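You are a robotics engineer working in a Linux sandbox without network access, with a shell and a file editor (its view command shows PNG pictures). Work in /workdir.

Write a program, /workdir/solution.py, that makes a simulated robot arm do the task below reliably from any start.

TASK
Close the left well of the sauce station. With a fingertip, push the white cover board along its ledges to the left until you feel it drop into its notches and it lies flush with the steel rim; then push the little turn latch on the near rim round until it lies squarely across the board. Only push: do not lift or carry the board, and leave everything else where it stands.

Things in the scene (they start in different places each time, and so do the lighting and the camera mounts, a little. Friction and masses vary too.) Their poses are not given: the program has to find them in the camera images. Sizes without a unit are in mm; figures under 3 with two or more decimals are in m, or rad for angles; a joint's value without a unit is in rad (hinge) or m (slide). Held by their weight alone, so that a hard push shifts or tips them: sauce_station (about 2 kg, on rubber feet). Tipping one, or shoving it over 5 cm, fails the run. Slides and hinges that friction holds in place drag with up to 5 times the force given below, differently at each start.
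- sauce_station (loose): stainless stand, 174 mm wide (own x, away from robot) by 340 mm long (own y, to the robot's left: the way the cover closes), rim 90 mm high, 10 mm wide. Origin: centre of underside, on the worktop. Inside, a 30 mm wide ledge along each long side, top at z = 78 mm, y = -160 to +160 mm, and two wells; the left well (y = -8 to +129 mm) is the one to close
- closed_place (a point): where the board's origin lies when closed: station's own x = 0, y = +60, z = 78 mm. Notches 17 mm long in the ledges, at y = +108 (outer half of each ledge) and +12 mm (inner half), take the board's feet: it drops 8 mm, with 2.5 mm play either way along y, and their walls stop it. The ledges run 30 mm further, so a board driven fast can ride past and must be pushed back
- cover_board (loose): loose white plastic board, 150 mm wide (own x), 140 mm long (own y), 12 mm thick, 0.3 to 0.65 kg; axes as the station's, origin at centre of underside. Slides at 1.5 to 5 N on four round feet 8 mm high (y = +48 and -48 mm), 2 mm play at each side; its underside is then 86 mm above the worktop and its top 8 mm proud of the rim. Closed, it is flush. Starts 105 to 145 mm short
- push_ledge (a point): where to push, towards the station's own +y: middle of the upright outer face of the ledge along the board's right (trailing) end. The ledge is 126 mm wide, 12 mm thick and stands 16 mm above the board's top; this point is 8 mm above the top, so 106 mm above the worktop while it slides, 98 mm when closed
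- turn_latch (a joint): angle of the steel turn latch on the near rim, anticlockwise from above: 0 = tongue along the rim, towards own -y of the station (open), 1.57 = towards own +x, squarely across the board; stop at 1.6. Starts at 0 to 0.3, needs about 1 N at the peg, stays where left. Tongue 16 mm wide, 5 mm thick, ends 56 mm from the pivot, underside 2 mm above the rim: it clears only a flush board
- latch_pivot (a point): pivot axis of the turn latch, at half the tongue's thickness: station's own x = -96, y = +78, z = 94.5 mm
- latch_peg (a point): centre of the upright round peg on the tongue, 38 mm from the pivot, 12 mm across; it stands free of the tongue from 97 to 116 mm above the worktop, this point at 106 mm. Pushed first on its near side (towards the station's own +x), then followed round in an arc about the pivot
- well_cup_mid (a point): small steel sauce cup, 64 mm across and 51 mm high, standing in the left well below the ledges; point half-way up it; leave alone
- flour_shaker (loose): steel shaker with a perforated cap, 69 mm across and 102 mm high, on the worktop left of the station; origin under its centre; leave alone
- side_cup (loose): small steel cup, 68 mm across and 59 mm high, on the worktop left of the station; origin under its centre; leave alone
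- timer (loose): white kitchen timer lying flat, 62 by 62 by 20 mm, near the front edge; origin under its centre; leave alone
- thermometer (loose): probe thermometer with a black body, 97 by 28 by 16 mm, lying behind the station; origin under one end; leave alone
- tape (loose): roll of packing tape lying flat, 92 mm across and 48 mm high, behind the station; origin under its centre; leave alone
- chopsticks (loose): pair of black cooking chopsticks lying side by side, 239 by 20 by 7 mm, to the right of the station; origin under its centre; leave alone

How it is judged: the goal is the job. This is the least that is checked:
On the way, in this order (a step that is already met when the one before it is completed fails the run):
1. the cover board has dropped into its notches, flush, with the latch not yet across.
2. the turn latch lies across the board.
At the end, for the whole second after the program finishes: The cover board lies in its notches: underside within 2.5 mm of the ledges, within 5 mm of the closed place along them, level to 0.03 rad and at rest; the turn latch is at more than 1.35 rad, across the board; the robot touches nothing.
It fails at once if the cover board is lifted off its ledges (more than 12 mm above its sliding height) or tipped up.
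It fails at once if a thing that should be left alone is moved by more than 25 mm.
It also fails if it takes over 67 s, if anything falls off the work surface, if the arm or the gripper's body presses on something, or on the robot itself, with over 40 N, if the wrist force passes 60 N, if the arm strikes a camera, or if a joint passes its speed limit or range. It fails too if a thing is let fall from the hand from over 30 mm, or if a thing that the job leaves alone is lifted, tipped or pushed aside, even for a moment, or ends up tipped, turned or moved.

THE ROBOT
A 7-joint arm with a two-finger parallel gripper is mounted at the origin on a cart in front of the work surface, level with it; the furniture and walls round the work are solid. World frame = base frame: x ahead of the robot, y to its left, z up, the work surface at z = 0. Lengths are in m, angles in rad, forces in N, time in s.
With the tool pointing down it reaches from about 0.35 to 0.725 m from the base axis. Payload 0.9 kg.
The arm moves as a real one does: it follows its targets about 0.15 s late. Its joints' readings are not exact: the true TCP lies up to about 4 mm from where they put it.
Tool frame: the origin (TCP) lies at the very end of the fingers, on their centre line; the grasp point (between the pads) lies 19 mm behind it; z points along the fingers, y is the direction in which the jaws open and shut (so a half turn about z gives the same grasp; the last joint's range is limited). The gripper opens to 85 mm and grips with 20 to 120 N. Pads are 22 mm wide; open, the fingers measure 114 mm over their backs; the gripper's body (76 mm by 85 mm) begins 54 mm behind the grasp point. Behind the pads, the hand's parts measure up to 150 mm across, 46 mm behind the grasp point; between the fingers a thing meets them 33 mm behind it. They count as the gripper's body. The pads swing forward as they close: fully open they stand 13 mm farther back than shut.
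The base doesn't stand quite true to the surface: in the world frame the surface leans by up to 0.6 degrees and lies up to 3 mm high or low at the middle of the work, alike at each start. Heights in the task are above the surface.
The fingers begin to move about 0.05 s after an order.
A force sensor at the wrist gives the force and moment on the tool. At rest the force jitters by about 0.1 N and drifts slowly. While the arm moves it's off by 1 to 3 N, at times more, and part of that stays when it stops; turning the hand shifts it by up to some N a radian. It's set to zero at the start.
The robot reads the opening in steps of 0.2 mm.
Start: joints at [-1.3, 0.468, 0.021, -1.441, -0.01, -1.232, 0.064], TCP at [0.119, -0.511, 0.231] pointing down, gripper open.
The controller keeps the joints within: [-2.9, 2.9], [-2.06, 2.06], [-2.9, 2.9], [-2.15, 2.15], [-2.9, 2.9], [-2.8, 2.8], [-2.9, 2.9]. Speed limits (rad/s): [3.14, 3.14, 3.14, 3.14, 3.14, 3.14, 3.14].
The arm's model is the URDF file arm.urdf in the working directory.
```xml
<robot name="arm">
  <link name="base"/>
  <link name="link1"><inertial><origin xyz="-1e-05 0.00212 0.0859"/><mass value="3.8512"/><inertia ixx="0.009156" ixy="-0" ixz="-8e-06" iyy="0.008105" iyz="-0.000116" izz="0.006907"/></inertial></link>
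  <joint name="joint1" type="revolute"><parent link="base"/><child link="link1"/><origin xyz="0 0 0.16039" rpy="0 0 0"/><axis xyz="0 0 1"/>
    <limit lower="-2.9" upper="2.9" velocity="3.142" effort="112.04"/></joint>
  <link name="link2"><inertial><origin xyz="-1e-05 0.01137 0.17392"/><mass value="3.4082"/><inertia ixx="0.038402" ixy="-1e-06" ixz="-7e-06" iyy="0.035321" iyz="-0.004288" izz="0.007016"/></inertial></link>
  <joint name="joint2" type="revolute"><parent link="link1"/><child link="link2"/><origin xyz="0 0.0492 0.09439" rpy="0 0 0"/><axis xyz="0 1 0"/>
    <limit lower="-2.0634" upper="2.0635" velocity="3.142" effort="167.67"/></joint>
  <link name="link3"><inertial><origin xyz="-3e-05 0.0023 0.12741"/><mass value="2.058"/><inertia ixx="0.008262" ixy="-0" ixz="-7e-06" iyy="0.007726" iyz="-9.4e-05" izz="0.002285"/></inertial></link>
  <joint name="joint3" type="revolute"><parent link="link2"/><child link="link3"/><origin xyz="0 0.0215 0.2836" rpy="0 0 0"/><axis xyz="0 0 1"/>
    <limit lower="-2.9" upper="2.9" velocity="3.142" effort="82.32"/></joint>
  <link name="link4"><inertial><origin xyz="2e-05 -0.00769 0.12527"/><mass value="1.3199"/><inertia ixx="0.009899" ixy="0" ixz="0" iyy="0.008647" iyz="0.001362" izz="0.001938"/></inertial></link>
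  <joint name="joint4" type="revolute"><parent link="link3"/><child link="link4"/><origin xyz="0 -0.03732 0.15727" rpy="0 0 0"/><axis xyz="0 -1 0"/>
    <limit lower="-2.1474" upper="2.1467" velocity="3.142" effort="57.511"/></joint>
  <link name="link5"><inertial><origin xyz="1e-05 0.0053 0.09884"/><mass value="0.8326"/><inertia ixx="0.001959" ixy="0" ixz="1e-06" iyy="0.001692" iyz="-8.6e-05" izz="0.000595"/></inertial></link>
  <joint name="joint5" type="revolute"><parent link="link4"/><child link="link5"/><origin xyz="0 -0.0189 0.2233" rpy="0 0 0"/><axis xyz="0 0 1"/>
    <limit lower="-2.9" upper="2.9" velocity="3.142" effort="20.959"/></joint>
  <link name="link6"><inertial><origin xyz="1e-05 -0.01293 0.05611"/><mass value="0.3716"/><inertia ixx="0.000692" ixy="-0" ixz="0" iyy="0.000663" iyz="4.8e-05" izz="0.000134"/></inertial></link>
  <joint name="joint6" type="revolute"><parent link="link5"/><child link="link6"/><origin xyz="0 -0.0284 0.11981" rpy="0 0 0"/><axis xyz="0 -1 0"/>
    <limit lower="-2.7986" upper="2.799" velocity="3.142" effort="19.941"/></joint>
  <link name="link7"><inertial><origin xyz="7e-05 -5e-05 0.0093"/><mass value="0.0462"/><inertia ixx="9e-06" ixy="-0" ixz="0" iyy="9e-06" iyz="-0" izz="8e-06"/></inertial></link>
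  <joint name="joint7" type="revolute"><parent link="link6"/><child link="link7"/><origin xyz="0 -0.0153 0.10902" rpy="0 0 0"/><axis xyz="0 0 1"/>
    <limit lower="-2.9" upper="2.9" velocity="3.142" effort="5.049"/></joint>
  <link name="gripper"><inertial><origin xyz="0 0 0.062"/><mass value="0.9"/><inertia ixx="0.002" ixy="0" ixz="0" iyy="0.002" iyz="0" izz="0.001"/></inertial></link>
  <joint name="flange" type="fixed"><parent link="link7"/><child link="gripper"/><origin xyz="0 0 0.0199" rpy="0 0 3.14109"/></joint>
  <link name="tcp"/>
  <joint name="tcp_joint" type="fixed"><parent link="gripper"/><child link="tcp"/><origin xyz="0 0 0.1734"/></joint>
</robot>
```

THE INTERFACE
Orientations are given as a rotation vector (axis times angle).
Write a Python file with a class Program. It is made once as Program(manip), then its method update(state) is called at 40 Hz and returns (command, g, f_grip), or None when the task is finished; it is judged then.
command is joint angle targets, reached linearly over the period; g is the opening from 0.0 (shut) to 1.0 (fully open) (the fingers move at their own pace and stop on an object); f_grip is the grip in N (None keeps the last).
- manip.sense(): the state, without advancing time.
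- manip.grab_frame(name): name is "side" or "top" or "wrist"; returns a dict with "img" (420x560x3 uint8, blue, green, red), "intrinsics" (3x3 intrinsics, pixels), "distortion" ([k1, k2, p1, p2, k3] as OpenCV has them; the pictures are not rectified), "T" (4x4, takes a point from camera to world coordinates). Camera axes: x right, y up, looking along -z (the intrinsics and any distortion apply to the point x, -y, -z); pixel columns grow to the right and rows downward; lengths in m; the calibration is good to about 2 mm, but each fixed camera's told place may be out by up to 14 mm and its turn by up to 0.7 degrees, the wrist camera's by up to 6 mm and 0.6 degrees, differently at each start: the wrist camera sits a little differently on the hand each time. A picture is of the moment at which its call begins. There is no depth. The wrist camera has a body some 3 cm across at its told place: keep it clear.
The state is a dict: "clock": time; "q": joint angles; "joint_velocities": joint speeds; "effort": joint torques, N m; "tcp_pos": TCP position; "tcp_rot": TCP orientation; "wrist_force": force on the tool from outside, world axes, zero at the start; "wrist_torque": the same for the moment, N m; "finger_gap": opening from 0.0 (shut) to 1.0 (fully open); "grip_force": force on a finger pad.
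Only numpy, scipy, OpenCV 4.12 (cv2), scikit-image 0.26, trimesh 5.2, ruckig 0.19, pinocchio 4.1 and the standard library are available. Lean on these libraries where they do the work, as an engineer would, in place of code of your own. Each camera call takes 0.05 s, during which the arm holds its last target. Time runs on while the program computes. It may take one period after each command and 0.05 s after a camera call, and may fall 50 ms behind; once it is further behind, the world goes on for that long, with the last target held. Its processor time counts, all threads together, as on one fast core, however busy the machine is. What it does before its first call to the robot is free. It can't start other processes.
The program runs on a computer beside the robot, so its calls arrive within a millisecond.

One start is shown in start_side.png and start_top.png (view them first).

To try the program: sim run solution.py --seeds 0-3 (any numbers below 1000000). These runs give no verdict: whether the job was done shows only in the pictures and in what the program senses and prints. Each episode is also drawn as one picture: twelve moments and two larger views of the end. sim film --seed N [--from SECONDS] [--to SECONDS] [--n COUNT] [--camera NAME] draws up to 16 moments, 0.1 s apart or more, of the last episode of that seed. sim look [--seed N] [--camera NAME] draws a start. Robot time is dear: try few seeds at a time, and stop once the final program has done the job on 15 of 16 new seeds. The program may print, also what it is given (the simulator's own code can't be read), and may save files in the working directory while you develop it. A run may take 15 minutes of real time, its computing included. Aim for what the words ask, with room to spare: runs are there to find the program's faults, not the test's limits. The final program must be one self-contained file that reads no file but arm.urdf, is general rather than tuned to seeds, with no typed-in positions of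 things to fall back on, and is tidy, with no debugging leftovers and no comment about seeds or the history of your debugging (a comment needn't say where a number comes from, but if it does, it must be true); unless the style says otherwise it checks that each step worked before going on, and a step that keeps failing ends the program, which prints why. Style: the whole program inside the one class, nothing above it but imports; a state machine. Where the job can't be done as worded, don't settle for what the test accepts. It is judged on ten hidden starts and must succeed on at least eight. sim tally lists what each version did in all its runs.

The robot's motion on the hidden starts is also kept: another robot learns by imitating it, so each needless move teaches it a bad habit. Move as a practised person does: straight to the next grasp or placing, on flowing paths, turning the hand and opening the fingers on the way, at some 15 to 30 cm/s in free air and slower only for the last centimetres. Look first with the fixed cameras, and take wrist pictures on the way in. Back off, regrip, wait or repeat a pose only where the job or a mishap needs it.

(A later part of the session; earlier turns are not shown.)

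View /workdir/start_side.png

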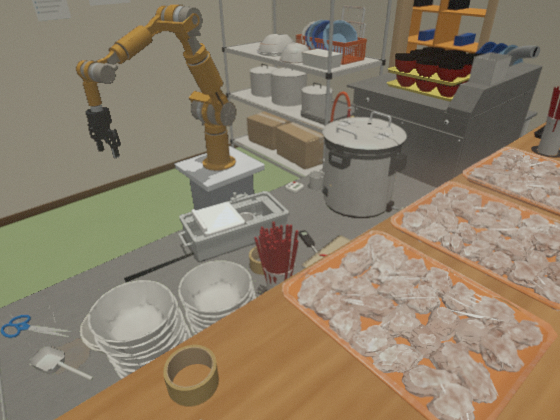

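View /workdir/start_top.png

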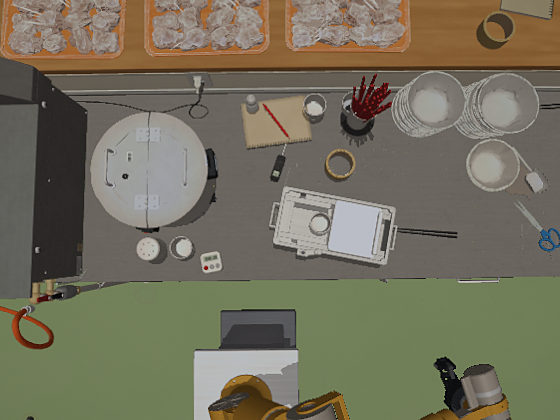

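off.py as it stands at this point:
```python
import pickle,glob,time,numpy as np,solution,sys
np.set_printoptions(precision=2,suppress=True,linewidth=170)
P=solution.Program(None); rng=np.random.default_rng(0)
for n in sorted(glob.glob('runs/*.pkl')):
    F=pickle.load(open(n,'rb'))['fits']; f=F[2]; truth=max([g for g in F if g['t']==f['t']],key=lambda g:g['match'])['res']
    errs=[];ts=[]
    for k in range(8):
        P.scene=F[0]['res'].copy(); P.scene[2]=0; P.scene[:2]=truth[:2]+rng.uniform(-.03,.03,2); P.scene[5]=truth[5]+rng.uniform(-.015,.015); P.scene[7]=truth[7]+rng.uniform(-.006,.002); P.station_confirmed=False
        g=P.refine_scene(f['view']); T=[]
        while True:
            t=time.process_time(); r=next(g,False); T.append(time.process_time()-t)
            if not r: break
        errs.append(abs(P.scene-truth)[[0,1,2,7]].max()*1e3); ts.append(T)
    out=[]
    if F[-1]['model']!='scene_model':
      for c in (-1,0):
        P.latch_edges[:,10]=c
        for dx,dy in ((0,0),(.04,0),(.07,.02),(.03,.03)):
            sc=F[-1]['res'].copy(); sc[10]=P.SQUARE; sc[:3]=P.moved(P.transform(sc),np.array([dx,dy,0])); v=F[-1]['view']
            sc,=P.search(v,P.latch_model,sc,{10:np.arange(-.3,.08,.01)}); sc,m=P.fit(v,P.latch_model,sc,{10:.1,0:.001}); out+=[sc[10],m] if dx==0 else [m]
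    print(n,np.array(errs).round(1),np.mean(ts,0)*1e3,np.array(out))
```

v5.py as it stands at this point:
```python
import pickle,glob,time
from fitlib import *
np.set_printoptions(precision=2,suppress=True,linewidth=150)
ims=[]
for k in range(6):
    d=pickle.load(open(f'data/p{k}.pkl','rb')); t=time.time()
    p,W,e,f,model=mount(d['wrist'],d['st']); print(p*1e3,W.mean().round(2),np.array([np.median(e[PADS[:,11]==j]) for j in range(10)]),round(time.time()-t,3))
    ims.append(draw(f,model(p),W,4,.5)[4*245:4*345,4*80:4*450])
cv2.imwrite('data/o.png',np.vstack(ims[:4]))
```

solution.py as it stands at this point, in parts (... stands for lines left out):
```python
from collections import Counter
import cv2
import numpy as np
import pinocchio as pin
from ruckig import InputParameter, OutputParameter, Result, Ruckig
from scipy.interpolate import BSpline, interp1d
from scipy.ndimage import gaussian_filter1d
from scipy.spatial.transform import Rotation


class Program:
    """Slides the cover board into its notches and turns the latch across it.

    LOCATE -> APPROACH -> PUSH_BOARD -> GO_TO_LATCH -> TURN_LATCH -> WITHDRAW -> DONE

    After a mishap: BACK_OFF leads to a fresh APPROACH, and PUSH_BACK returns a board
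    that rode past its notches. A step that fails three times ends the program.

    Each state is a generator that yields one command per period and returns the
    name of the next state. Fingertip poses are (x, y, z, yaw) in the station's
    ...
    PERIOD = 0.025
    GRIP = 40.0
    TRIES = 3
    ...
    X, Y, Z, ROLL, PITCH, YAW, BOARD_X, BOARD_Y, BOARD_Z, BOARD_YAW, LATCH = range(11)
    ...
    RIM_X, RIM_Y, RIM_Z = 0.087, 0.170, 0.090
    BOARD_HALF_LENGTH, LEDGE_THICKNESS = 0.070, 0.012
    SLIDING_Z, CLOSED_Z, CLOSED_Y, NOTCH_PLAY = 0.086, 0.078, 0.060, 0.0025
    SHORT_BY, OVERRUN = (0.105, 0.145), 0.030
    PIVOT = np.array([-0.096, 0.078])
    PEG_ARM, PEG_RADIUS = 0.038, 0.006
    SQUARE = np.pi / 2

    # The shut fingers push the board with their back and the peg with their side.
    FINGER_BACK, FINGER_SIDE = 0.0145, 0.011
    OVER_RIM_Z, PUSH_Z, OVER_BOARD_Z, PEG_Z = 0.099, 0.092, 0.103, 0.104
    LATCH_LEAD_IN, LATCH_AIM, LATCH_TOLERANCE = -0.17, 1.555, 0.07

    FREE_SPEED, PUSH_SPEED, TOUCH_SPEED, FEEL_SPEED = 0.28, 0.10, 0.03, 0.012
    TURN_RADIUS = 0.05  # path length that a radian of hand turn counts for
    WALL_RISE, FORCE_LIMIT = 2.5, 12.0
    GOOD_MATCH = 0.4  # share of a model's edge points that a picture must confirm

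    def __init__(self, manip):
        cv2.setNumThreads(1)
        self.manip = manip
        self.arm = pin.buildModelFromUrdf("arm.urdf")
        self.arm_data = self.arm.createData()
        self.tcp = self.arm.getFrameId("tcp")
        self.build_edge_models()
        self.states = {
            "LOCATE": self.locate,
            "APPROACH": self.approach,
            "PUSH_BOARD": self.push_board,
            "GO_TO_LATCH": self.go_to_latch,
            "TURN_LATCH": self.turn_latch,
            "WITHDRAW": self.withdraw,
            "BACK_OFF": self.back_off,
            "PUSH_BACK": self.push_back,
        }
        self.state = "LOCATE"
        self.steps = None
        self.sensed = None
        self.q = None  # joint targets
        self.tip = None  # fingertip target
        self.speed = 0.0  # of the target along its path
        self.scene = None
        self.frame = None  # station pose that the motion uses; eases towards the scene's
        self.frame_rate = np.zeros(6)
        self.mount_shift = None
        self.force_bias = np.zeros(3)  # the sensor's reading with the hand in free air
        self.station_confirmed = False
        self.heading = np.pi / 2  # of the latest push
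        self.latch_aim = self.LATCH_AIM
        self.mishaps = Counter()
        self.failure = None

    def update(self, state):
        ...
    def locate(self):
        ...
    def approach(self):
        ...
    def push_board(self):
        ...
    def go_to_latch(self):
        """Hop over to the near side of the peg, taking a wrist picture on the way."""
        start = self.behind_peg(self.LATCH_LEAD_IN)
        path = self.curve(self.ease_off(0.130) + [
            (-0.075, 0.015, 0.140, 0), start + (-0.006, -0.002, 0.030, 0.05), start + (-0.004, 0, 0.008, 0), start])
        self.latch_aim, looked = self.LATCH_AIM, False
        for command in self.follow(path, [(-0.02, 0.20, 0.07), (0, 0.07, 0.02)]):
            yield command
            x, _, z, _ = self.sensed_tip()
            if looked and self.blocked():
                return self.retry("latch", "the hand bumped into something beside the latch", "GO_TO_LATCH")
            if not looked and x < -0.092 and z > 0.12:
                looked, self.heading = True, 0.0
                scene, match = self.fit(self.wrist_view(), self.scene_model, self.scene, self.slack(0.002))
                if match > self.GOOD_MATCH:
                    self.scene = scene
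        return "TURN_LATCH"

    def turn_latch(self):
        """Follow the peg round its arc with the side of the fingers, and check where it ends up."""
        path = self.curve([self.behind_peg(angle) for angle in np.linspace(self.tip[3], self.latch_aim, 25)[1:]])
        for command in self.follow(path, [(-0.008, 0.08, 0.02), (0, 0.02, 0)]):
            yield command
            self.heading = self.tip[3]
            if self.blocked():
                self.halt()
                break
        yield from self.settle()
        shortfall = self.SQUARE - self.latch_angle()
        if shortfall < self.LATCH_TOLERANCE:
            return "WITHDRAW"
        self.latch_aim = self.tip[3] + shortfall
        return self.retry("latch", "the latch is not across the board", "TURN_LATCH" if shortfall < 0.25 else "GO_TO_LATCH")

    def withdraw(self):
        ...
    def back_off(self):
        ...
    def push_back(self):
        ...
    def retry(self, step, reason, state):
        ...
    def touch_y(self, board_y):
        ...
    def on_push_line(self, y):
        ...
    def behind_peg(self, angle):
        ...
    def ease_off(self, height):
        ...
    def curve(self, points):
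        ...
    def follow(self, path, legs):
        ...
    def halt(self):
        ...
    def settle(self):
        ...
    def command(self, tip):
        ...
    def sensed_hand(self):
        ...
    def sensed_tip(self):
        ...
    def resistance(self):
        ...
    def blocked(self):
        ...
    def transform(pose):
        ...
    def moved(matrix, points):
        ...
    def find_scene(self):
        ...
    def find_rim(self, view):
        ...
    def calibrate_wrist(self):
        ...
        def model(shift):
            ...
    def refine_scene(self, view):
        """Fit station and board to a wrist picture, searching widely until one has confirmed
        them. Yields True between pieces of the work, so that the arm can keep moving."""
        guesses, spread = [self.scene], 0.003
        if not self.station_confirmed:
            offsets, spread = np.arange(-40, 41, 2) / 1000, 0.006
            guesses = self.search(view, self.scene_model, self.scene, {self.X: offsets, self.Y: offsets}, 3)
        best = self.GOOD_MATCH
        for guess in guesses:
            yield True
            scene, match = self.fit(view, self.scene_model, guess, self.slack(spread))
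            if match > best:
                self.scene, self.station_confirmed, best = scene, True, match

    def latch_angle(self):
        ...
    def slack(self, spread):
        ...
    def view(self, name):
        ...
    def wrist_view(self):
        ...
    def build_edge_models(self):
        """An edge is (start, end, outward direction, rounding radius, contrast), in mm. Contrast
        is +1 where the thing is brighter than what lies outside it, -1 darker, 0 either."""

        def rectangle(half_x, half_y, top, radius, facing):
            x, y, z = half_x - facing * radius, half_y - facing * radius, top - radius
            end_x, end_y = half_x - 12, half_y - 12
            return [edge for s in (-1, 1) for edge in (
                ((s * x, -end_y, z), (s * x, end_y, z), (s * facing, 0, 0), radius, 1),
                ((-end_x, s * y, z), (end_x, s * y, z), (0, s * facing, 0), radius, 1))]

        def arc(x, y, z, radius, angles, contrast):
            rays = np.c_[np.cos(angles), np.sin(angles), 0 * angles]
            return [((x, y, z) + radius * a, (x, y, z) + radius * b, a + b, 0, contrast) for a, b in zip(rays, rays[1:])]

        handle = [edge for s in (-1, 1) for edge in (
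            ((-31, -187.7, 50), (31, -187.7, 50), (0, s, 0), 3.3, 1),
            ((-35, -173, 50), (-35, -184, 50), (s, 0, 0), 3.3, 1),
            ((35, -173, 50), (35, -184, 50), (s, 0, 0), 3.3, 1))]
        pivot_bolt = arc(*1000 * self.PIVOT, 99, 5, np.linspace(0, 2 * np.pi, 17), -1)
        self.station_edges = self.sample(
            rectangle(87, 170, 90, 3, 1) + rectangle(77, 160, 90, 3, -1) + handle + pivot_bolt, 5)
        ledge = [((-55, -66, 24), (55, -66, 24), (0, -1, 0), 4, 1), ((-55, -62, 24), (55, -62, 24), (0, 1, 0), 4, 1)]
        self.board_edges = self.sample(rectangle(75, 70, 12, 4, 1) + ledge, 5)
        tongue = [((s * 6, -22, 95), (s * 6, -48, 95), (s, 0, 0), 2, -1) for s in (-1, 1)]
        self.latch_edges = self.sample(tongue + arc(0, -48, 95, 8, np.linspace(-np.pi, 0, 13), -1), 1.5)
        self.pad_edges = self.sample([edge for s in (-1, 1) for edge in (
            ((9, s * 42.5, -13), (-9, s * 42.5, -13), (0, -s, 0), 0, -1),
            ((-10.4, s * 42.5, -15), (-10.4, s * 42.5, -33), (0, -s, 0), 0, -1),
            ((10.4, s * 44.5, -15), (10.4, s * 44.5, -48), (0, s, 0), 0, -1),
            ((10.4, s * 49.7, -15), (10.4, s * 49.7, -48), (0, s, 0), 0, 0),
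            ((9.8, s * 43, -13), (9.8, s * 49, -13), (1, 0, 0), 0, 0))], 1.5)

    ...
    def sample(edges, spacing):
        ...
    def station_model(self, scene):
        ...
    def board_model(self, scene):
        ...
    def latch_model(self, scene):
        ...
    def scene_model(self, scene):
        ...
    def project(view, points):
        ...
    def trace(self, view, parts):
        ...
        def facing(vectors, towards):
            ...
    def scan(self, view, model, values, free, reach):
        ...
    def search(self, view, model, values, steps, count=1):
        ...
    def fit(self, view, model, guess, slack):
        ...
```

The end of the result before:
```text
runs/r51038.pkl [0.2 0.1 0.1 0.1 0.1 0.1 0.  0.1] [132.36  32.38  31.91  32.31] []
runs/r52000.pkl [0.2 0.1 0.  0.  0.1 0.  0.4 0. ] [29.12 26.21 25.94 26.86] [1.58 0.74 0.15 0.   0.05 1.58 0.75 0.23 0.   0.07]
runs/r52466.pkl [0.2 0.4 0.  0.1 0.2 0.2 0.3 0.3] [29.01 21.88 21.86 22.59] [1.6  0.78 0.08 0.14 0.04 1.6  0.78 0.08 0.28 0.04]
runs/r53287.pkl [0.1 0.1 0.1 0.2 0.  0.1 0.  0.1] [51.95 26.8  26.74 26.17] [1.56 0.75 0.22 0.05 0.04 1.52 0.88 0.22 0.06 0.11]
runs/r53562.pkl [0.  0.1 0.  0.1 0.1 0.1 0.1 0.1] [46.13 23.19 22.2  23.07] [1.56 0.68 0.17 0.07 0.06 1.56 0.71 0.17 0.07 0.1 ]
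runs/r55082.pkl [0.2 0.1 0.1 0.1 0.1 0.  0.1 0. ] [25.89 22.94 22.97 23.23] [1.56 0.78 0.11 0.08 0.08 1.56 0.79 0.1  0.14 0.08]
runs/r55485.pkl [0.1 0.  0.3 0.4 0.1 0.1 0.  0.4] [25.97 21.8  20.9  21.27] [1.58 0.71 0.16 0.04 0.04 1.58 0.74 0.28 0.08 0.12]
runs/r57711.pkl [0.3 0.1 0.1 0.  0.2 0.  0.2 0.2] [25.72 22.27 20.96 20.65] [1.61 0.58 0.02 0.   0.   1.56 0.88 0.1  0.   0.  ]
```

```bash
cd /workdir; python3 - <<'E'
s=open('solution.py').read()
a="        tongue = [((s * 6, -22, 95), (s * 6, -48, 95), (s, 0, 0), 2, -1) for s in (-1, 1)]\n"
assert a in s
s=s.replace(a,"        # The tongue as the camera sees it from ahead: lower edge in front, upper edge behind.\n        tongue = [((8, -22, 93), (8, -48, 93), (1, 0, 0), 0, -1), ((-7.7, -22, 96), (-7.7, -48, 96), (-1, 0, 0), 0, -1)]\n")
s=s.replace("arc(0, -48, 95, 8,","arc(0, -48, 94.5, 8,")
open('solution.py','w').write(s)
E
cat > lat.py <<'E'
import pickle,glob,numpy as np,solution,cv2,os,sys
P=solution.Program(None); ims=[]
for n in sorted(glob.glob('runs/*.pkl'),key=os.path.getmtime)[-int(sys.argv[1]):]:
    F=pickle.load(open(n,'rb'))['fits']
    if F[-1]['model']=='scene_model': continue
    v=F[-1]['view']; sc=F[-1]['res'].copy(); sc[10]=P.SQUARE
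    sc,=P.search(v,P.latch_model,sc,{10:np.arange(-.3,.08,.01)}); sc,m=P.fit(v,P.latch_model,sc,{10:.1,0:.001})
    g=np.mgrid[:300,:480].transpose(1,2,0)/6
    X=np.dstack([-112+g[...,1],103-g[...,0],np.full((300,480),96)])/1e3
    im=cv2.remap(v['img'],P.project(v,P.moved(P.transform(sc),X)).astype('f4'),None,cv2.INTER_CUBIC); im=(255*(im/255.)**.7).astype('u1')
    im[[102,150,198],::4]=(0,0,255); cv2.putText(im,f'{n[5:11]} {sc[10]:.3f} m{m:.2f}',(5,20),0,.6,(255,0,0),2); ims.append(im)
ims+=[ims[0]*0]*(-len(ims)%4)
cv2.imwrite('data/o.png',np.vstack([np.hstack(ims[i:i+4]) for i in range(0,len(ims),4)]))
E
python3 lat.py 8
```

View /workdir/data/o.png

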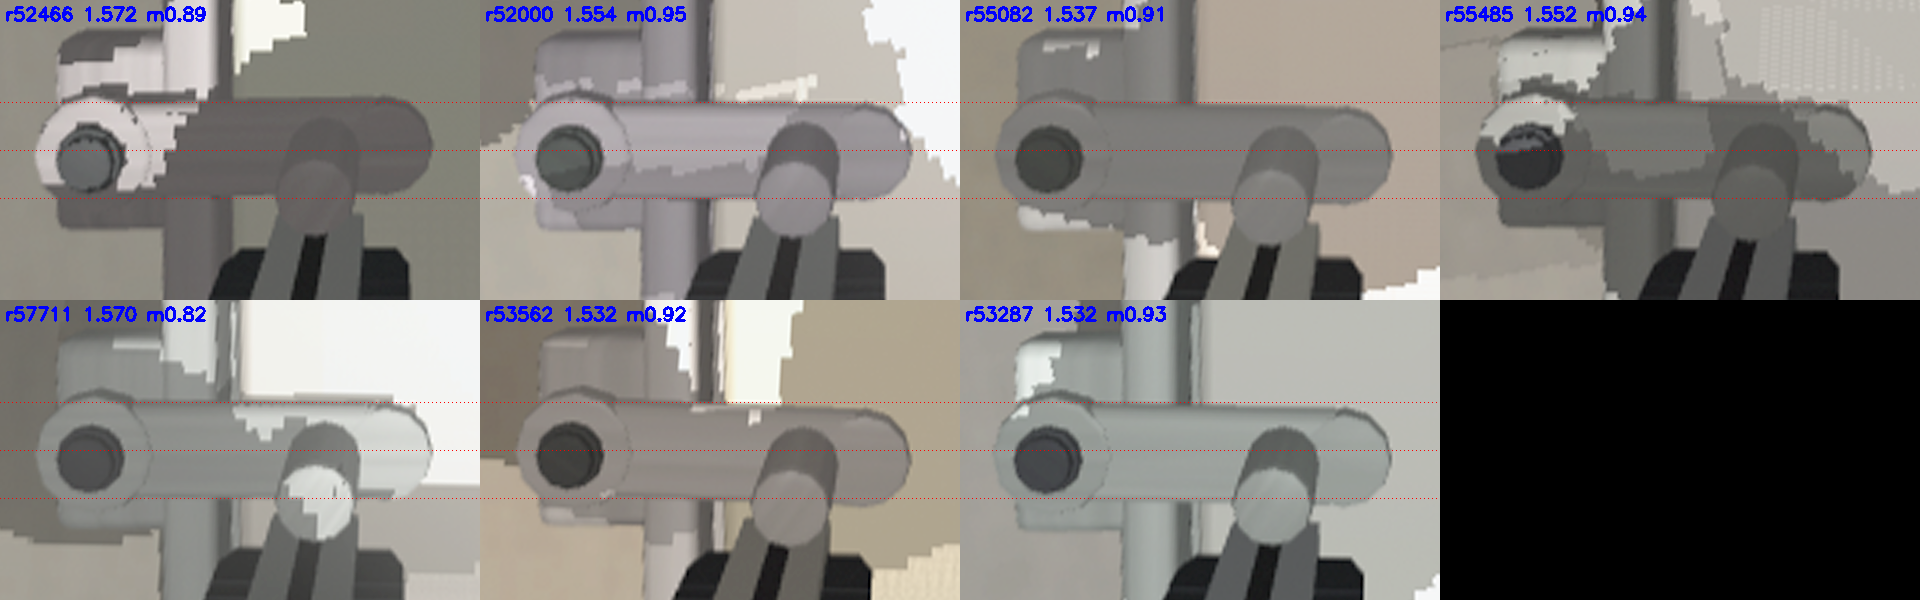

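```bash
cd /workdir; sed -i 's/LATCH_LEAD_IN, LATCH_AIM, LATCH_TOLERANCE = -0.17, 1.555, 0.07/LATCH_LEAD_IN, LATCH_TOLERANCE = -0.17, 0.07/; s/self.LATCH_AIM/self.SQUARE/' solution.py
cat > f1.py <<'E'
Dev = Program
class Program(Dev):
    def push_board(s):
        if s.mishaps['board']: return (yield from super().push_board())
        y=s.tip[1]; v=0
        while y<-0.022:
            v=min(v+.04,.42); y=min(y+v*.025,-0.022); yield s.command((0,y,.099,0))
        for _ in range(20): yield s.command(s.tip)
        sc=s.scene.copy(); sc[7]=.08; w=s.wrist_view(); cv2.imwrite('data/past.png',s.manip.grab_frame('top')['img'])
        return s.retry('board','injected ride past','PUSH_BACK')
    def turn_latch(s):
        if not s.mishaps['latch']: s.latch_aim=1.40
        return (yield from super().turn_latch())
E
cat > f2.py <<'E'
Dev = Program
class Program(Dev):
    def blocked(s):
        if s.state=='APPROACH' and not s.mishaps['approach'] and s.sensed_tip()[2]<.12: return True
        if s.state=='PUSH_BOARD' and not s.mishaps['board'] and s.sensed_tip()[1]>-.07: return True
        if s.state=='TURN_LATCH' and not s.mishaps['latch'] and s.sensed_tip()[3]>.8: return True
        return super().blocked()
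E
cat solution.py devtail.py f1.py > dev1.py; cat solution.py devtail.py f2.py > dev2.py; sim run dev1.py --seeds 8; sim run dev2.py --seeds 11; python3 plot.py 2
```

View /workdir/data/plot.png

```text
seed 8: ran (17.0 s)
  peaks (forces smoothed over 0.04 s; joint_speed as a share of its limit): {'wrist_N': 5.7, 'joint_speed': 0.36}
  printed:
    0.00 APPROACH [ -416.1  -314.2   230.8 -1340.6]
    3.02 PUSH_BOARD [  -0.1 -165.3  102.    -0.3]
    Trying again: injected ride past.
    3.98 PUSH_BACK [ -0.1 -23.   98.4  -0.5]
    6.75 BACK_OFF [ -0.   18.7 103.   -0.1]
    8.15 APPROACH [-57.5 -46.8 214.9  -0.4]
    9.68 PUSH_BOARD [ -0.  -35.5  95.2  -0.5]
    10.32 GO_TO_LATCH [ -0.3 -21.   91.5  -0.1]
    11.90 TURN_LATCH [-119.8   42.7  110.9 -165.3]
    Trying again: the latch is not across the board.
    14.78 WITHDRAW [ -57.7   61.3  104.1 1579.7]
    Cover closed and latched.
    15.70 DONE [ -57.4   51.   159.  1584.4]
      0.00 station_model [ 535.6 -197.5   12.5    0.     0.    -1.3    0.   -65.    86.     0.     0. ] 0.87
      0.05 model [1.4 3.5 2.5] 0.87
      2.02 scene_model [ 540.4 -191.6   -0.9    1.8    0.1   -7.7   -0.2  -69.7   86.    -1.3    0. ] 0.76
      2.05 scene_model [ 540.3 -203.6   -1.     1.3    0.    -8.1   -0.1  -71.    86.    -1.5    0. ] 0.53
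      2.08 scene_model [ 540.5 -178.1   -1.2    0.4    0.1   -7.2   -0.   -71.9   86.    -0.6    0. ] 0.52
      2.48 scene_model [ 539.5 -190.8   -1.1    2.5    0.1   -7.7    0.9  -69.7   86.    -1.5    0. ] 0.71
      8.55 scene_model [ 538.  -190.9   -1.1    3.     0.6   -8.6    1.5   59.4   78.    -1.8    0. ] 0.85
      9.07 scene_model [ 537.7 -190.    -1.3    3.1    1.5   -8.4    1.4   59.4   78.    -1.5    0. ] 0.76
      11.38 scene_model [ 536.2 -190.9   -1.3    3.3    1.7   -9.3    2.7   61.8   78.    -1.3    0. ] 0.76
      13.85 scene_model [ 537.1 -191.    -0.5    4.3    1.2   -8.3    2.1   61.9   78.    -0.4    0. ] 0.74
      13.85 latch_model [ 537.1 -191.    -0.5    4.3    1.2   -8.3    2.1   61.9   78.    -0.4 1388.3] 0.89
      14.78 scene_model [ 537.1 -190.9   -0.4    4.1    1.1   -8.1    2.    62.4   78.    -1.     0. ] 0.87
      14.78 latch_model [ 537.  -190.9   -0.4    4.1    1.1   -8.1    2.    62.4   78.    -1.  1578.3] 0.8
    r53562
seed 8 drawn, picture: /workdir/pics/film_23_8.png
1 run
seed 11: ran (19.37 s, 0.05 s of it while the program computed)
  peaks (forces smoothed over 0.04 s; joint_speed as a share of its limit): {'wrist_N': 4.49, 'joint_speed': 0.91}
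  printed:
    0.00 APPROACH [ -303.3  -373.9   230.8 -1074.5]
    Trying again: the hand bumped into something.
    2.62 BACK_OFF [  -0.2 -147.4  119.3   -0.6]
    3.83 APPROACH [ -57.2 -153.9  215.     0.8]
    5.30 PUSH_BOARD [   0.  -142.9  102.8   -0.5]
    Trying again: the board stuck short of its notches.
    6.38 BACK_OFF [  0.1 -67.7  92.1   0.9]
    7.70 APPROACH [-56.9 -87.7 214.9   0.1]
    9.22 PUSH_BOARD [ -0.1 -76.1  95.2  -0.5]
    10.95 GO_TO_LATCH [ -0.  -20.6  92.    0.1]
    12.53 TURN_LATCH [-119.5   42.4  111.1 -166.7]
    Trying again: the latch is not across the board.
    13.72 GO_TO_LATCH [-80.4  41.1 101.5 859.9]
    15.03 TURN_LATCH [-120.3   41.8  111.9 -163.4]
    17.10 WITHDRAW [ -59.2   60.4  103.2 1566.3]
    Cover closed and latched.
    18.02 DONE [ -57.9   50.6  159.1 1572.4]
      0.00 station_model [ 510.4 -230.7    4.8    0.     0.  -267.4    0.   -65.    86.     0.     0. ] 0.87
      0.05 model [ 4.8 -0.2 -0.8] 0.89
      1.88 scene_model [ 530.  -231.1   -0.2   -0.2   -0.2 -281.2   -1.1  -49.    86.    -0.3    0. ] 0.6
      1.90 scene_model [ 513.9 -226.7    0.3   -1.1    0.5 -269.7    0.4  -49.2   86.    -2.3    0. ] 0.38
      1.93 scene_model [ 542.1 -234.4   -2.     0.8   -0.  -276.3   -1.6  -48.2   86.    -1.8    0. ] 0.5
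      2.33 scene_model [ 529.5 -230.2   -1.    -0.    -0.6 -278.1   -0.3  -49.2   86.     1.4    0. ] 0.72
      4.22 scene_model [ 529.3 -231.3   -1.5    0.3   -0.9 -277.5   -0.3  -48.3   86.    -0.4    0. ] 0.73
      4.25 scene_model [ 525.5 -244.6   -1.6   -0.2   -0.7 -277.8   -0.3  -47.7   86.    -0.1    0. ] 0.47
      4.28 scene_model [ 533.6 -216.    -1.5   -0.4   -0.6 -278.2   -0.3  -48.7   86.     1.     0. ] 0.45
      4.75 scene_model [ 529.5 -230.2   -1.5    0.8   -1.  -277.5    0.6  -48.7   86.    -2.     0. ] 0.72
      8.10 scene_model [ 528.8 -230.7   -1.1    1.3   -1.3 -277.8    0.2   22.5   86.     0.4    0. ] 0.78
      8.62 scene_model [ 529.  -229.9   -1.8    2.    -1.5 -276.4    0.2   22.5   86.    -0.6    0. ] 0.72
      12.00 scene_model [ 526.3 -228.7   -1.4    3.2   -1.6 -278.3   -0.2   61.9   78.    -4.1    0. ] 0.6
      13.72 scene_model [ 527.5 -229.6   -1.4    3.5   -2.  -277.1    0.4   62.2   78.     2.1    0. ] 0.65
      13.72 latch_model [ 527.5 -229.6   -1.4    3.5   -2.  -277.1    0.4   62.2   78.     2.1 1465.7] 0.04
      14.50 scene_model [ 525.9 -230.5   -1.1    2.9   -1.1 -288.5   -0.    61.5   78.    -8.6    0. ] 0.52
      17.10 scene_model [ 527.5 -229.5   -0.3    2.    -2.  -279.     0.3   62.4   78.    -1.3    0. ] 0.82
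      17.10 latch_model [ 527.6 -229.5   -0.3    2.    -2.  -279.     0.3   62.4   78.    -1.3 1523.5] 0.91
    r51038
seed 11 drawn, picture: /workdir/pics/film_24_11.png
1 run
```

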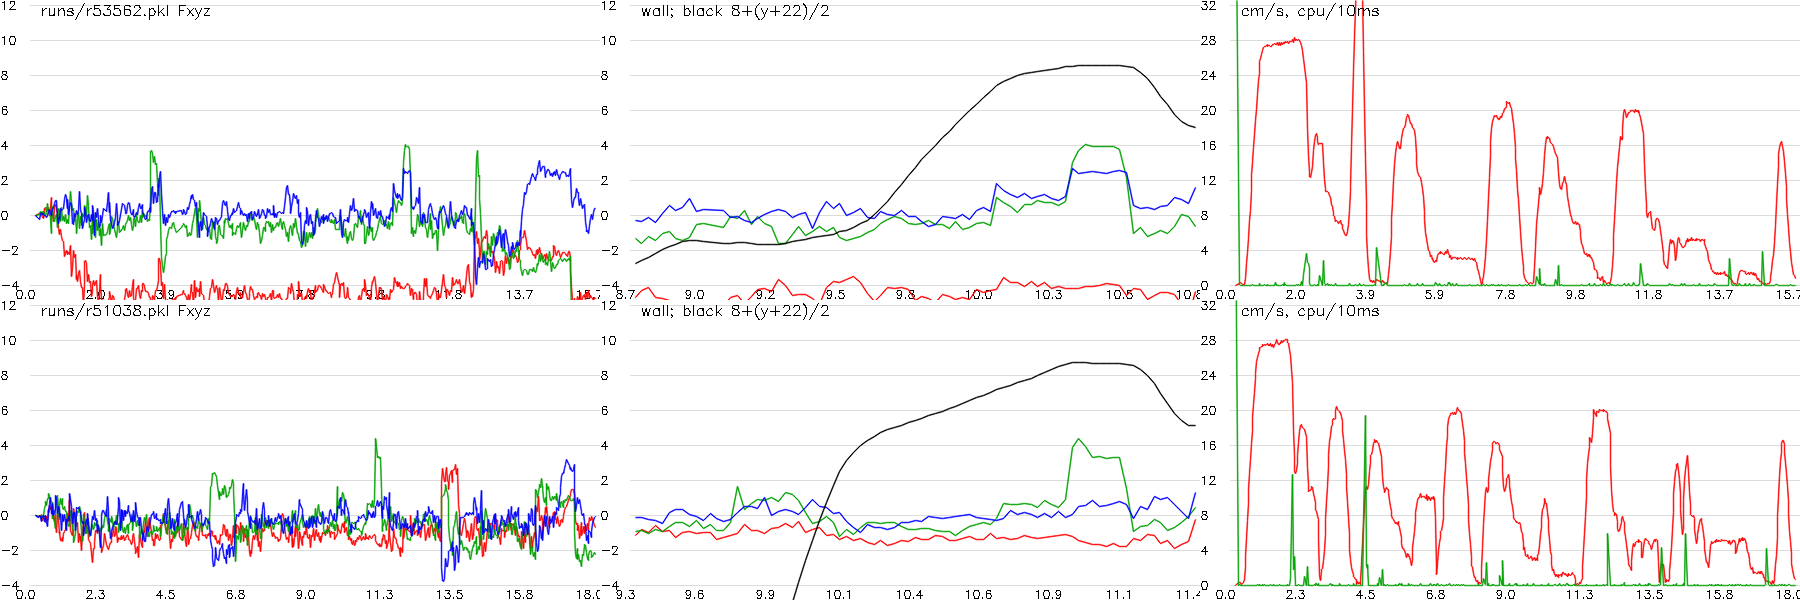

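```bash
cd /workdir; sed -i 's/TURN_RADIUS = 0.05 /TURN_RADIUS = 0.10 /; s/\[(-0.008, 0.08, 0.02), (0, 0.02, 0)\]/[(-0.011, 0.135, 0.035), (0, 0.035, 0)]/; s/\[(-0.02, 0.20, 0.07), (0, 0.07, 0.02)\]/[(-0.02, 0.20, 0.07), (0, 0.07, 0.03)]/' solution.py
sed -i 's/v=min(v+.04,.42)/v=min(v+.25,1.0)/; s/-0.022/-0.008/g' f1.py
cat solution.py devtail.py f1.py > dev1.py; cat solution.py devtail.py f2.py > dev2.py; sim run dev1.py --seeds 8; sim run dev2.py --seeds 11 | grep -v model; python3 plot.py 2; sim film --seed 8 --from 3 --to 8 --n 12 --camera wrist
```

View /workdir/data/plot.png

```text
seed 8: ran (16.9 s, 0.05 s of it while the program computed)
  peaks (forces smoothed over 0.04 s; joint_speed as a share of its limit): {'wrist_N': 13.85, 'joint_speed': 0.45}
  printed:
    0.00 APPROACH [ -416.1  -314.2   230.8 -1340.6]
    3.12 PUSH_BOARD [   0.  -165.8  102.6   -0.5]
    Trying again: injected ride past.
    3.83 PUSH_BACK [  0.6 -13.9  98.3  -1.2]
    6.55 BACK_OFF [  0.2  19.2 103.    0.3]
    7.95 APPROACH [-57.5 -47.  214.9  -0.6]
    9.47 PUSH_BOARD [ -0.1 -35.7  95.2  -0.8]
    10.30 GO_TO_LATCH [ -0.1 -21.5  91.9  -0.2]
    11.85 TURN_LATCH [-119.9   42.2  113.1 -162.4]
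    Trying again: the latch is not across the board.
    14.68 WITHDRAW [ -57.8   61.2  104.  1576.1]
    Cover closed and latched.
    15.60 DONE [ -57.5   50.7  159.  1580.6]
      0.00 station_model [ 535.6 -197.5   12.5    0.     0.    -1.3    0.   -65.    86.     0.     0. ] 0.87
      0.05 model [1.4 3.5 2.5] 0.87
      2.12 scene_model [ 540.5 -191.7   -0.8    1.8    0.1   -7.9   -0.2  -69.7   86.    -1.2    0. ] 0.76
      2.15 scene_model [ 540.4 -203.7   -1.1    1.3    0.1   -8.    -0.1  -70.9   86.    -1.6    0. ] 0.52
      2.17 scene_model [ 540.5 -178.3   -1.3    0.3    0.1   -7.2   -0.   -71.8   86.    -0.8    0. ] 0.52
      2.60 scene_model [ 539.5 -190.8   -1.2    2.5    0.1   -7.4    1.   -69.8   86.    -1.2    0. ] 0.72
      8.35 scene_model [ 538.2 -187.5   -1.2    2.7    0.6   -7.4    0.7   55.4   78.     1.     0. ] 0.78
      8.88 scene_model [ 537.9 -186.6   -1.4    2.8    1.3   -7.1    0.4   55.1   78.     2.9    0. ] 0.67
      11.35 scene_model [ 536.4 -187.3   -1.3    3.2    1.4   -8.6    0.6   61.7   78.     1.2    0. ] 0.77
      13.78 scene_model [ 537.1 -187.5   -0.5    3.5    1.    -7.9    1.1   61.7   78.     2.7    0. ] 0.7
      13.78 latch_model [ 537.3 -187.5   -0.5    3.5    1.    -7.9    1.1   61.7   78.     2.7 1391.7] 0.93
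      14.68 scene_model [ 537.2 -187.4   -0.4    3.7    0.8   -7.9    0.9   62.3   78.     2.2    0. ] 0.82
      14.68 latch_model [ 537.2 -187.4   -0.4    3.7    0.8   -7.9    0.9   62.3   78.     2.2 1575.3] 0.73
    r53562
seed 8 drawn, picture: /workdir/pics/film_25_8.png
1 run
seed 11: ran (19.5 s)
  peaks (forces smoothed over 0.04 s; joint_speed as a share of its limit): {'wrist_N': 4.5, 'joint_speed': 0.56}
  printed:
    0.00 APPROACH [ -303.3  -373.9   230.8 -1074.5]
    Trying again: the hand bumped into something.
    2.67 BACK_OFF [  -0.  -147.4  119.    -0.3]
    3.88 APPROACH [ -57.2 -154.1  214.9    0.8]
    5.35 PUSH_BOARD [   0.  -143.2  102.7   -0.6]
    Trying again: the board stuck short of its notches.
    6.42 BACK_OFF [  0.1 -67.9  92.1   1. ]
    7.75 APPROACH [-56.9 -87.9 214.8   0. ]
    9.28 PUSH_BOARD [ -0.1 -76.4  95.2  -0.5]
    11.00 GO_TO_LATCH [ -0.  -20.7  92.    0. ]
    12.55 TURN_LATCH [-119.6   42.2  113.3 -164.5]
    Trying again: the latch is not across the board.
    13.75 GO_TO_LATCH [-81.1  40.6 101.6 838.4]
    15.22 TURN_LATCH [-120.3   41.9  112.6 -162.8]
    17.27 WITHDRAW [ -59.3   60.5  103.1 1566.2]
    Cover closed and latched.
    18.20 DONE [ -57.9   50.4  159.1 1572.2]
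    r51038
seed 11 drawn, picture: /workdir/pics/film_26_11.png
1 run
picture: /workdir/pics/part_0_8.png
```

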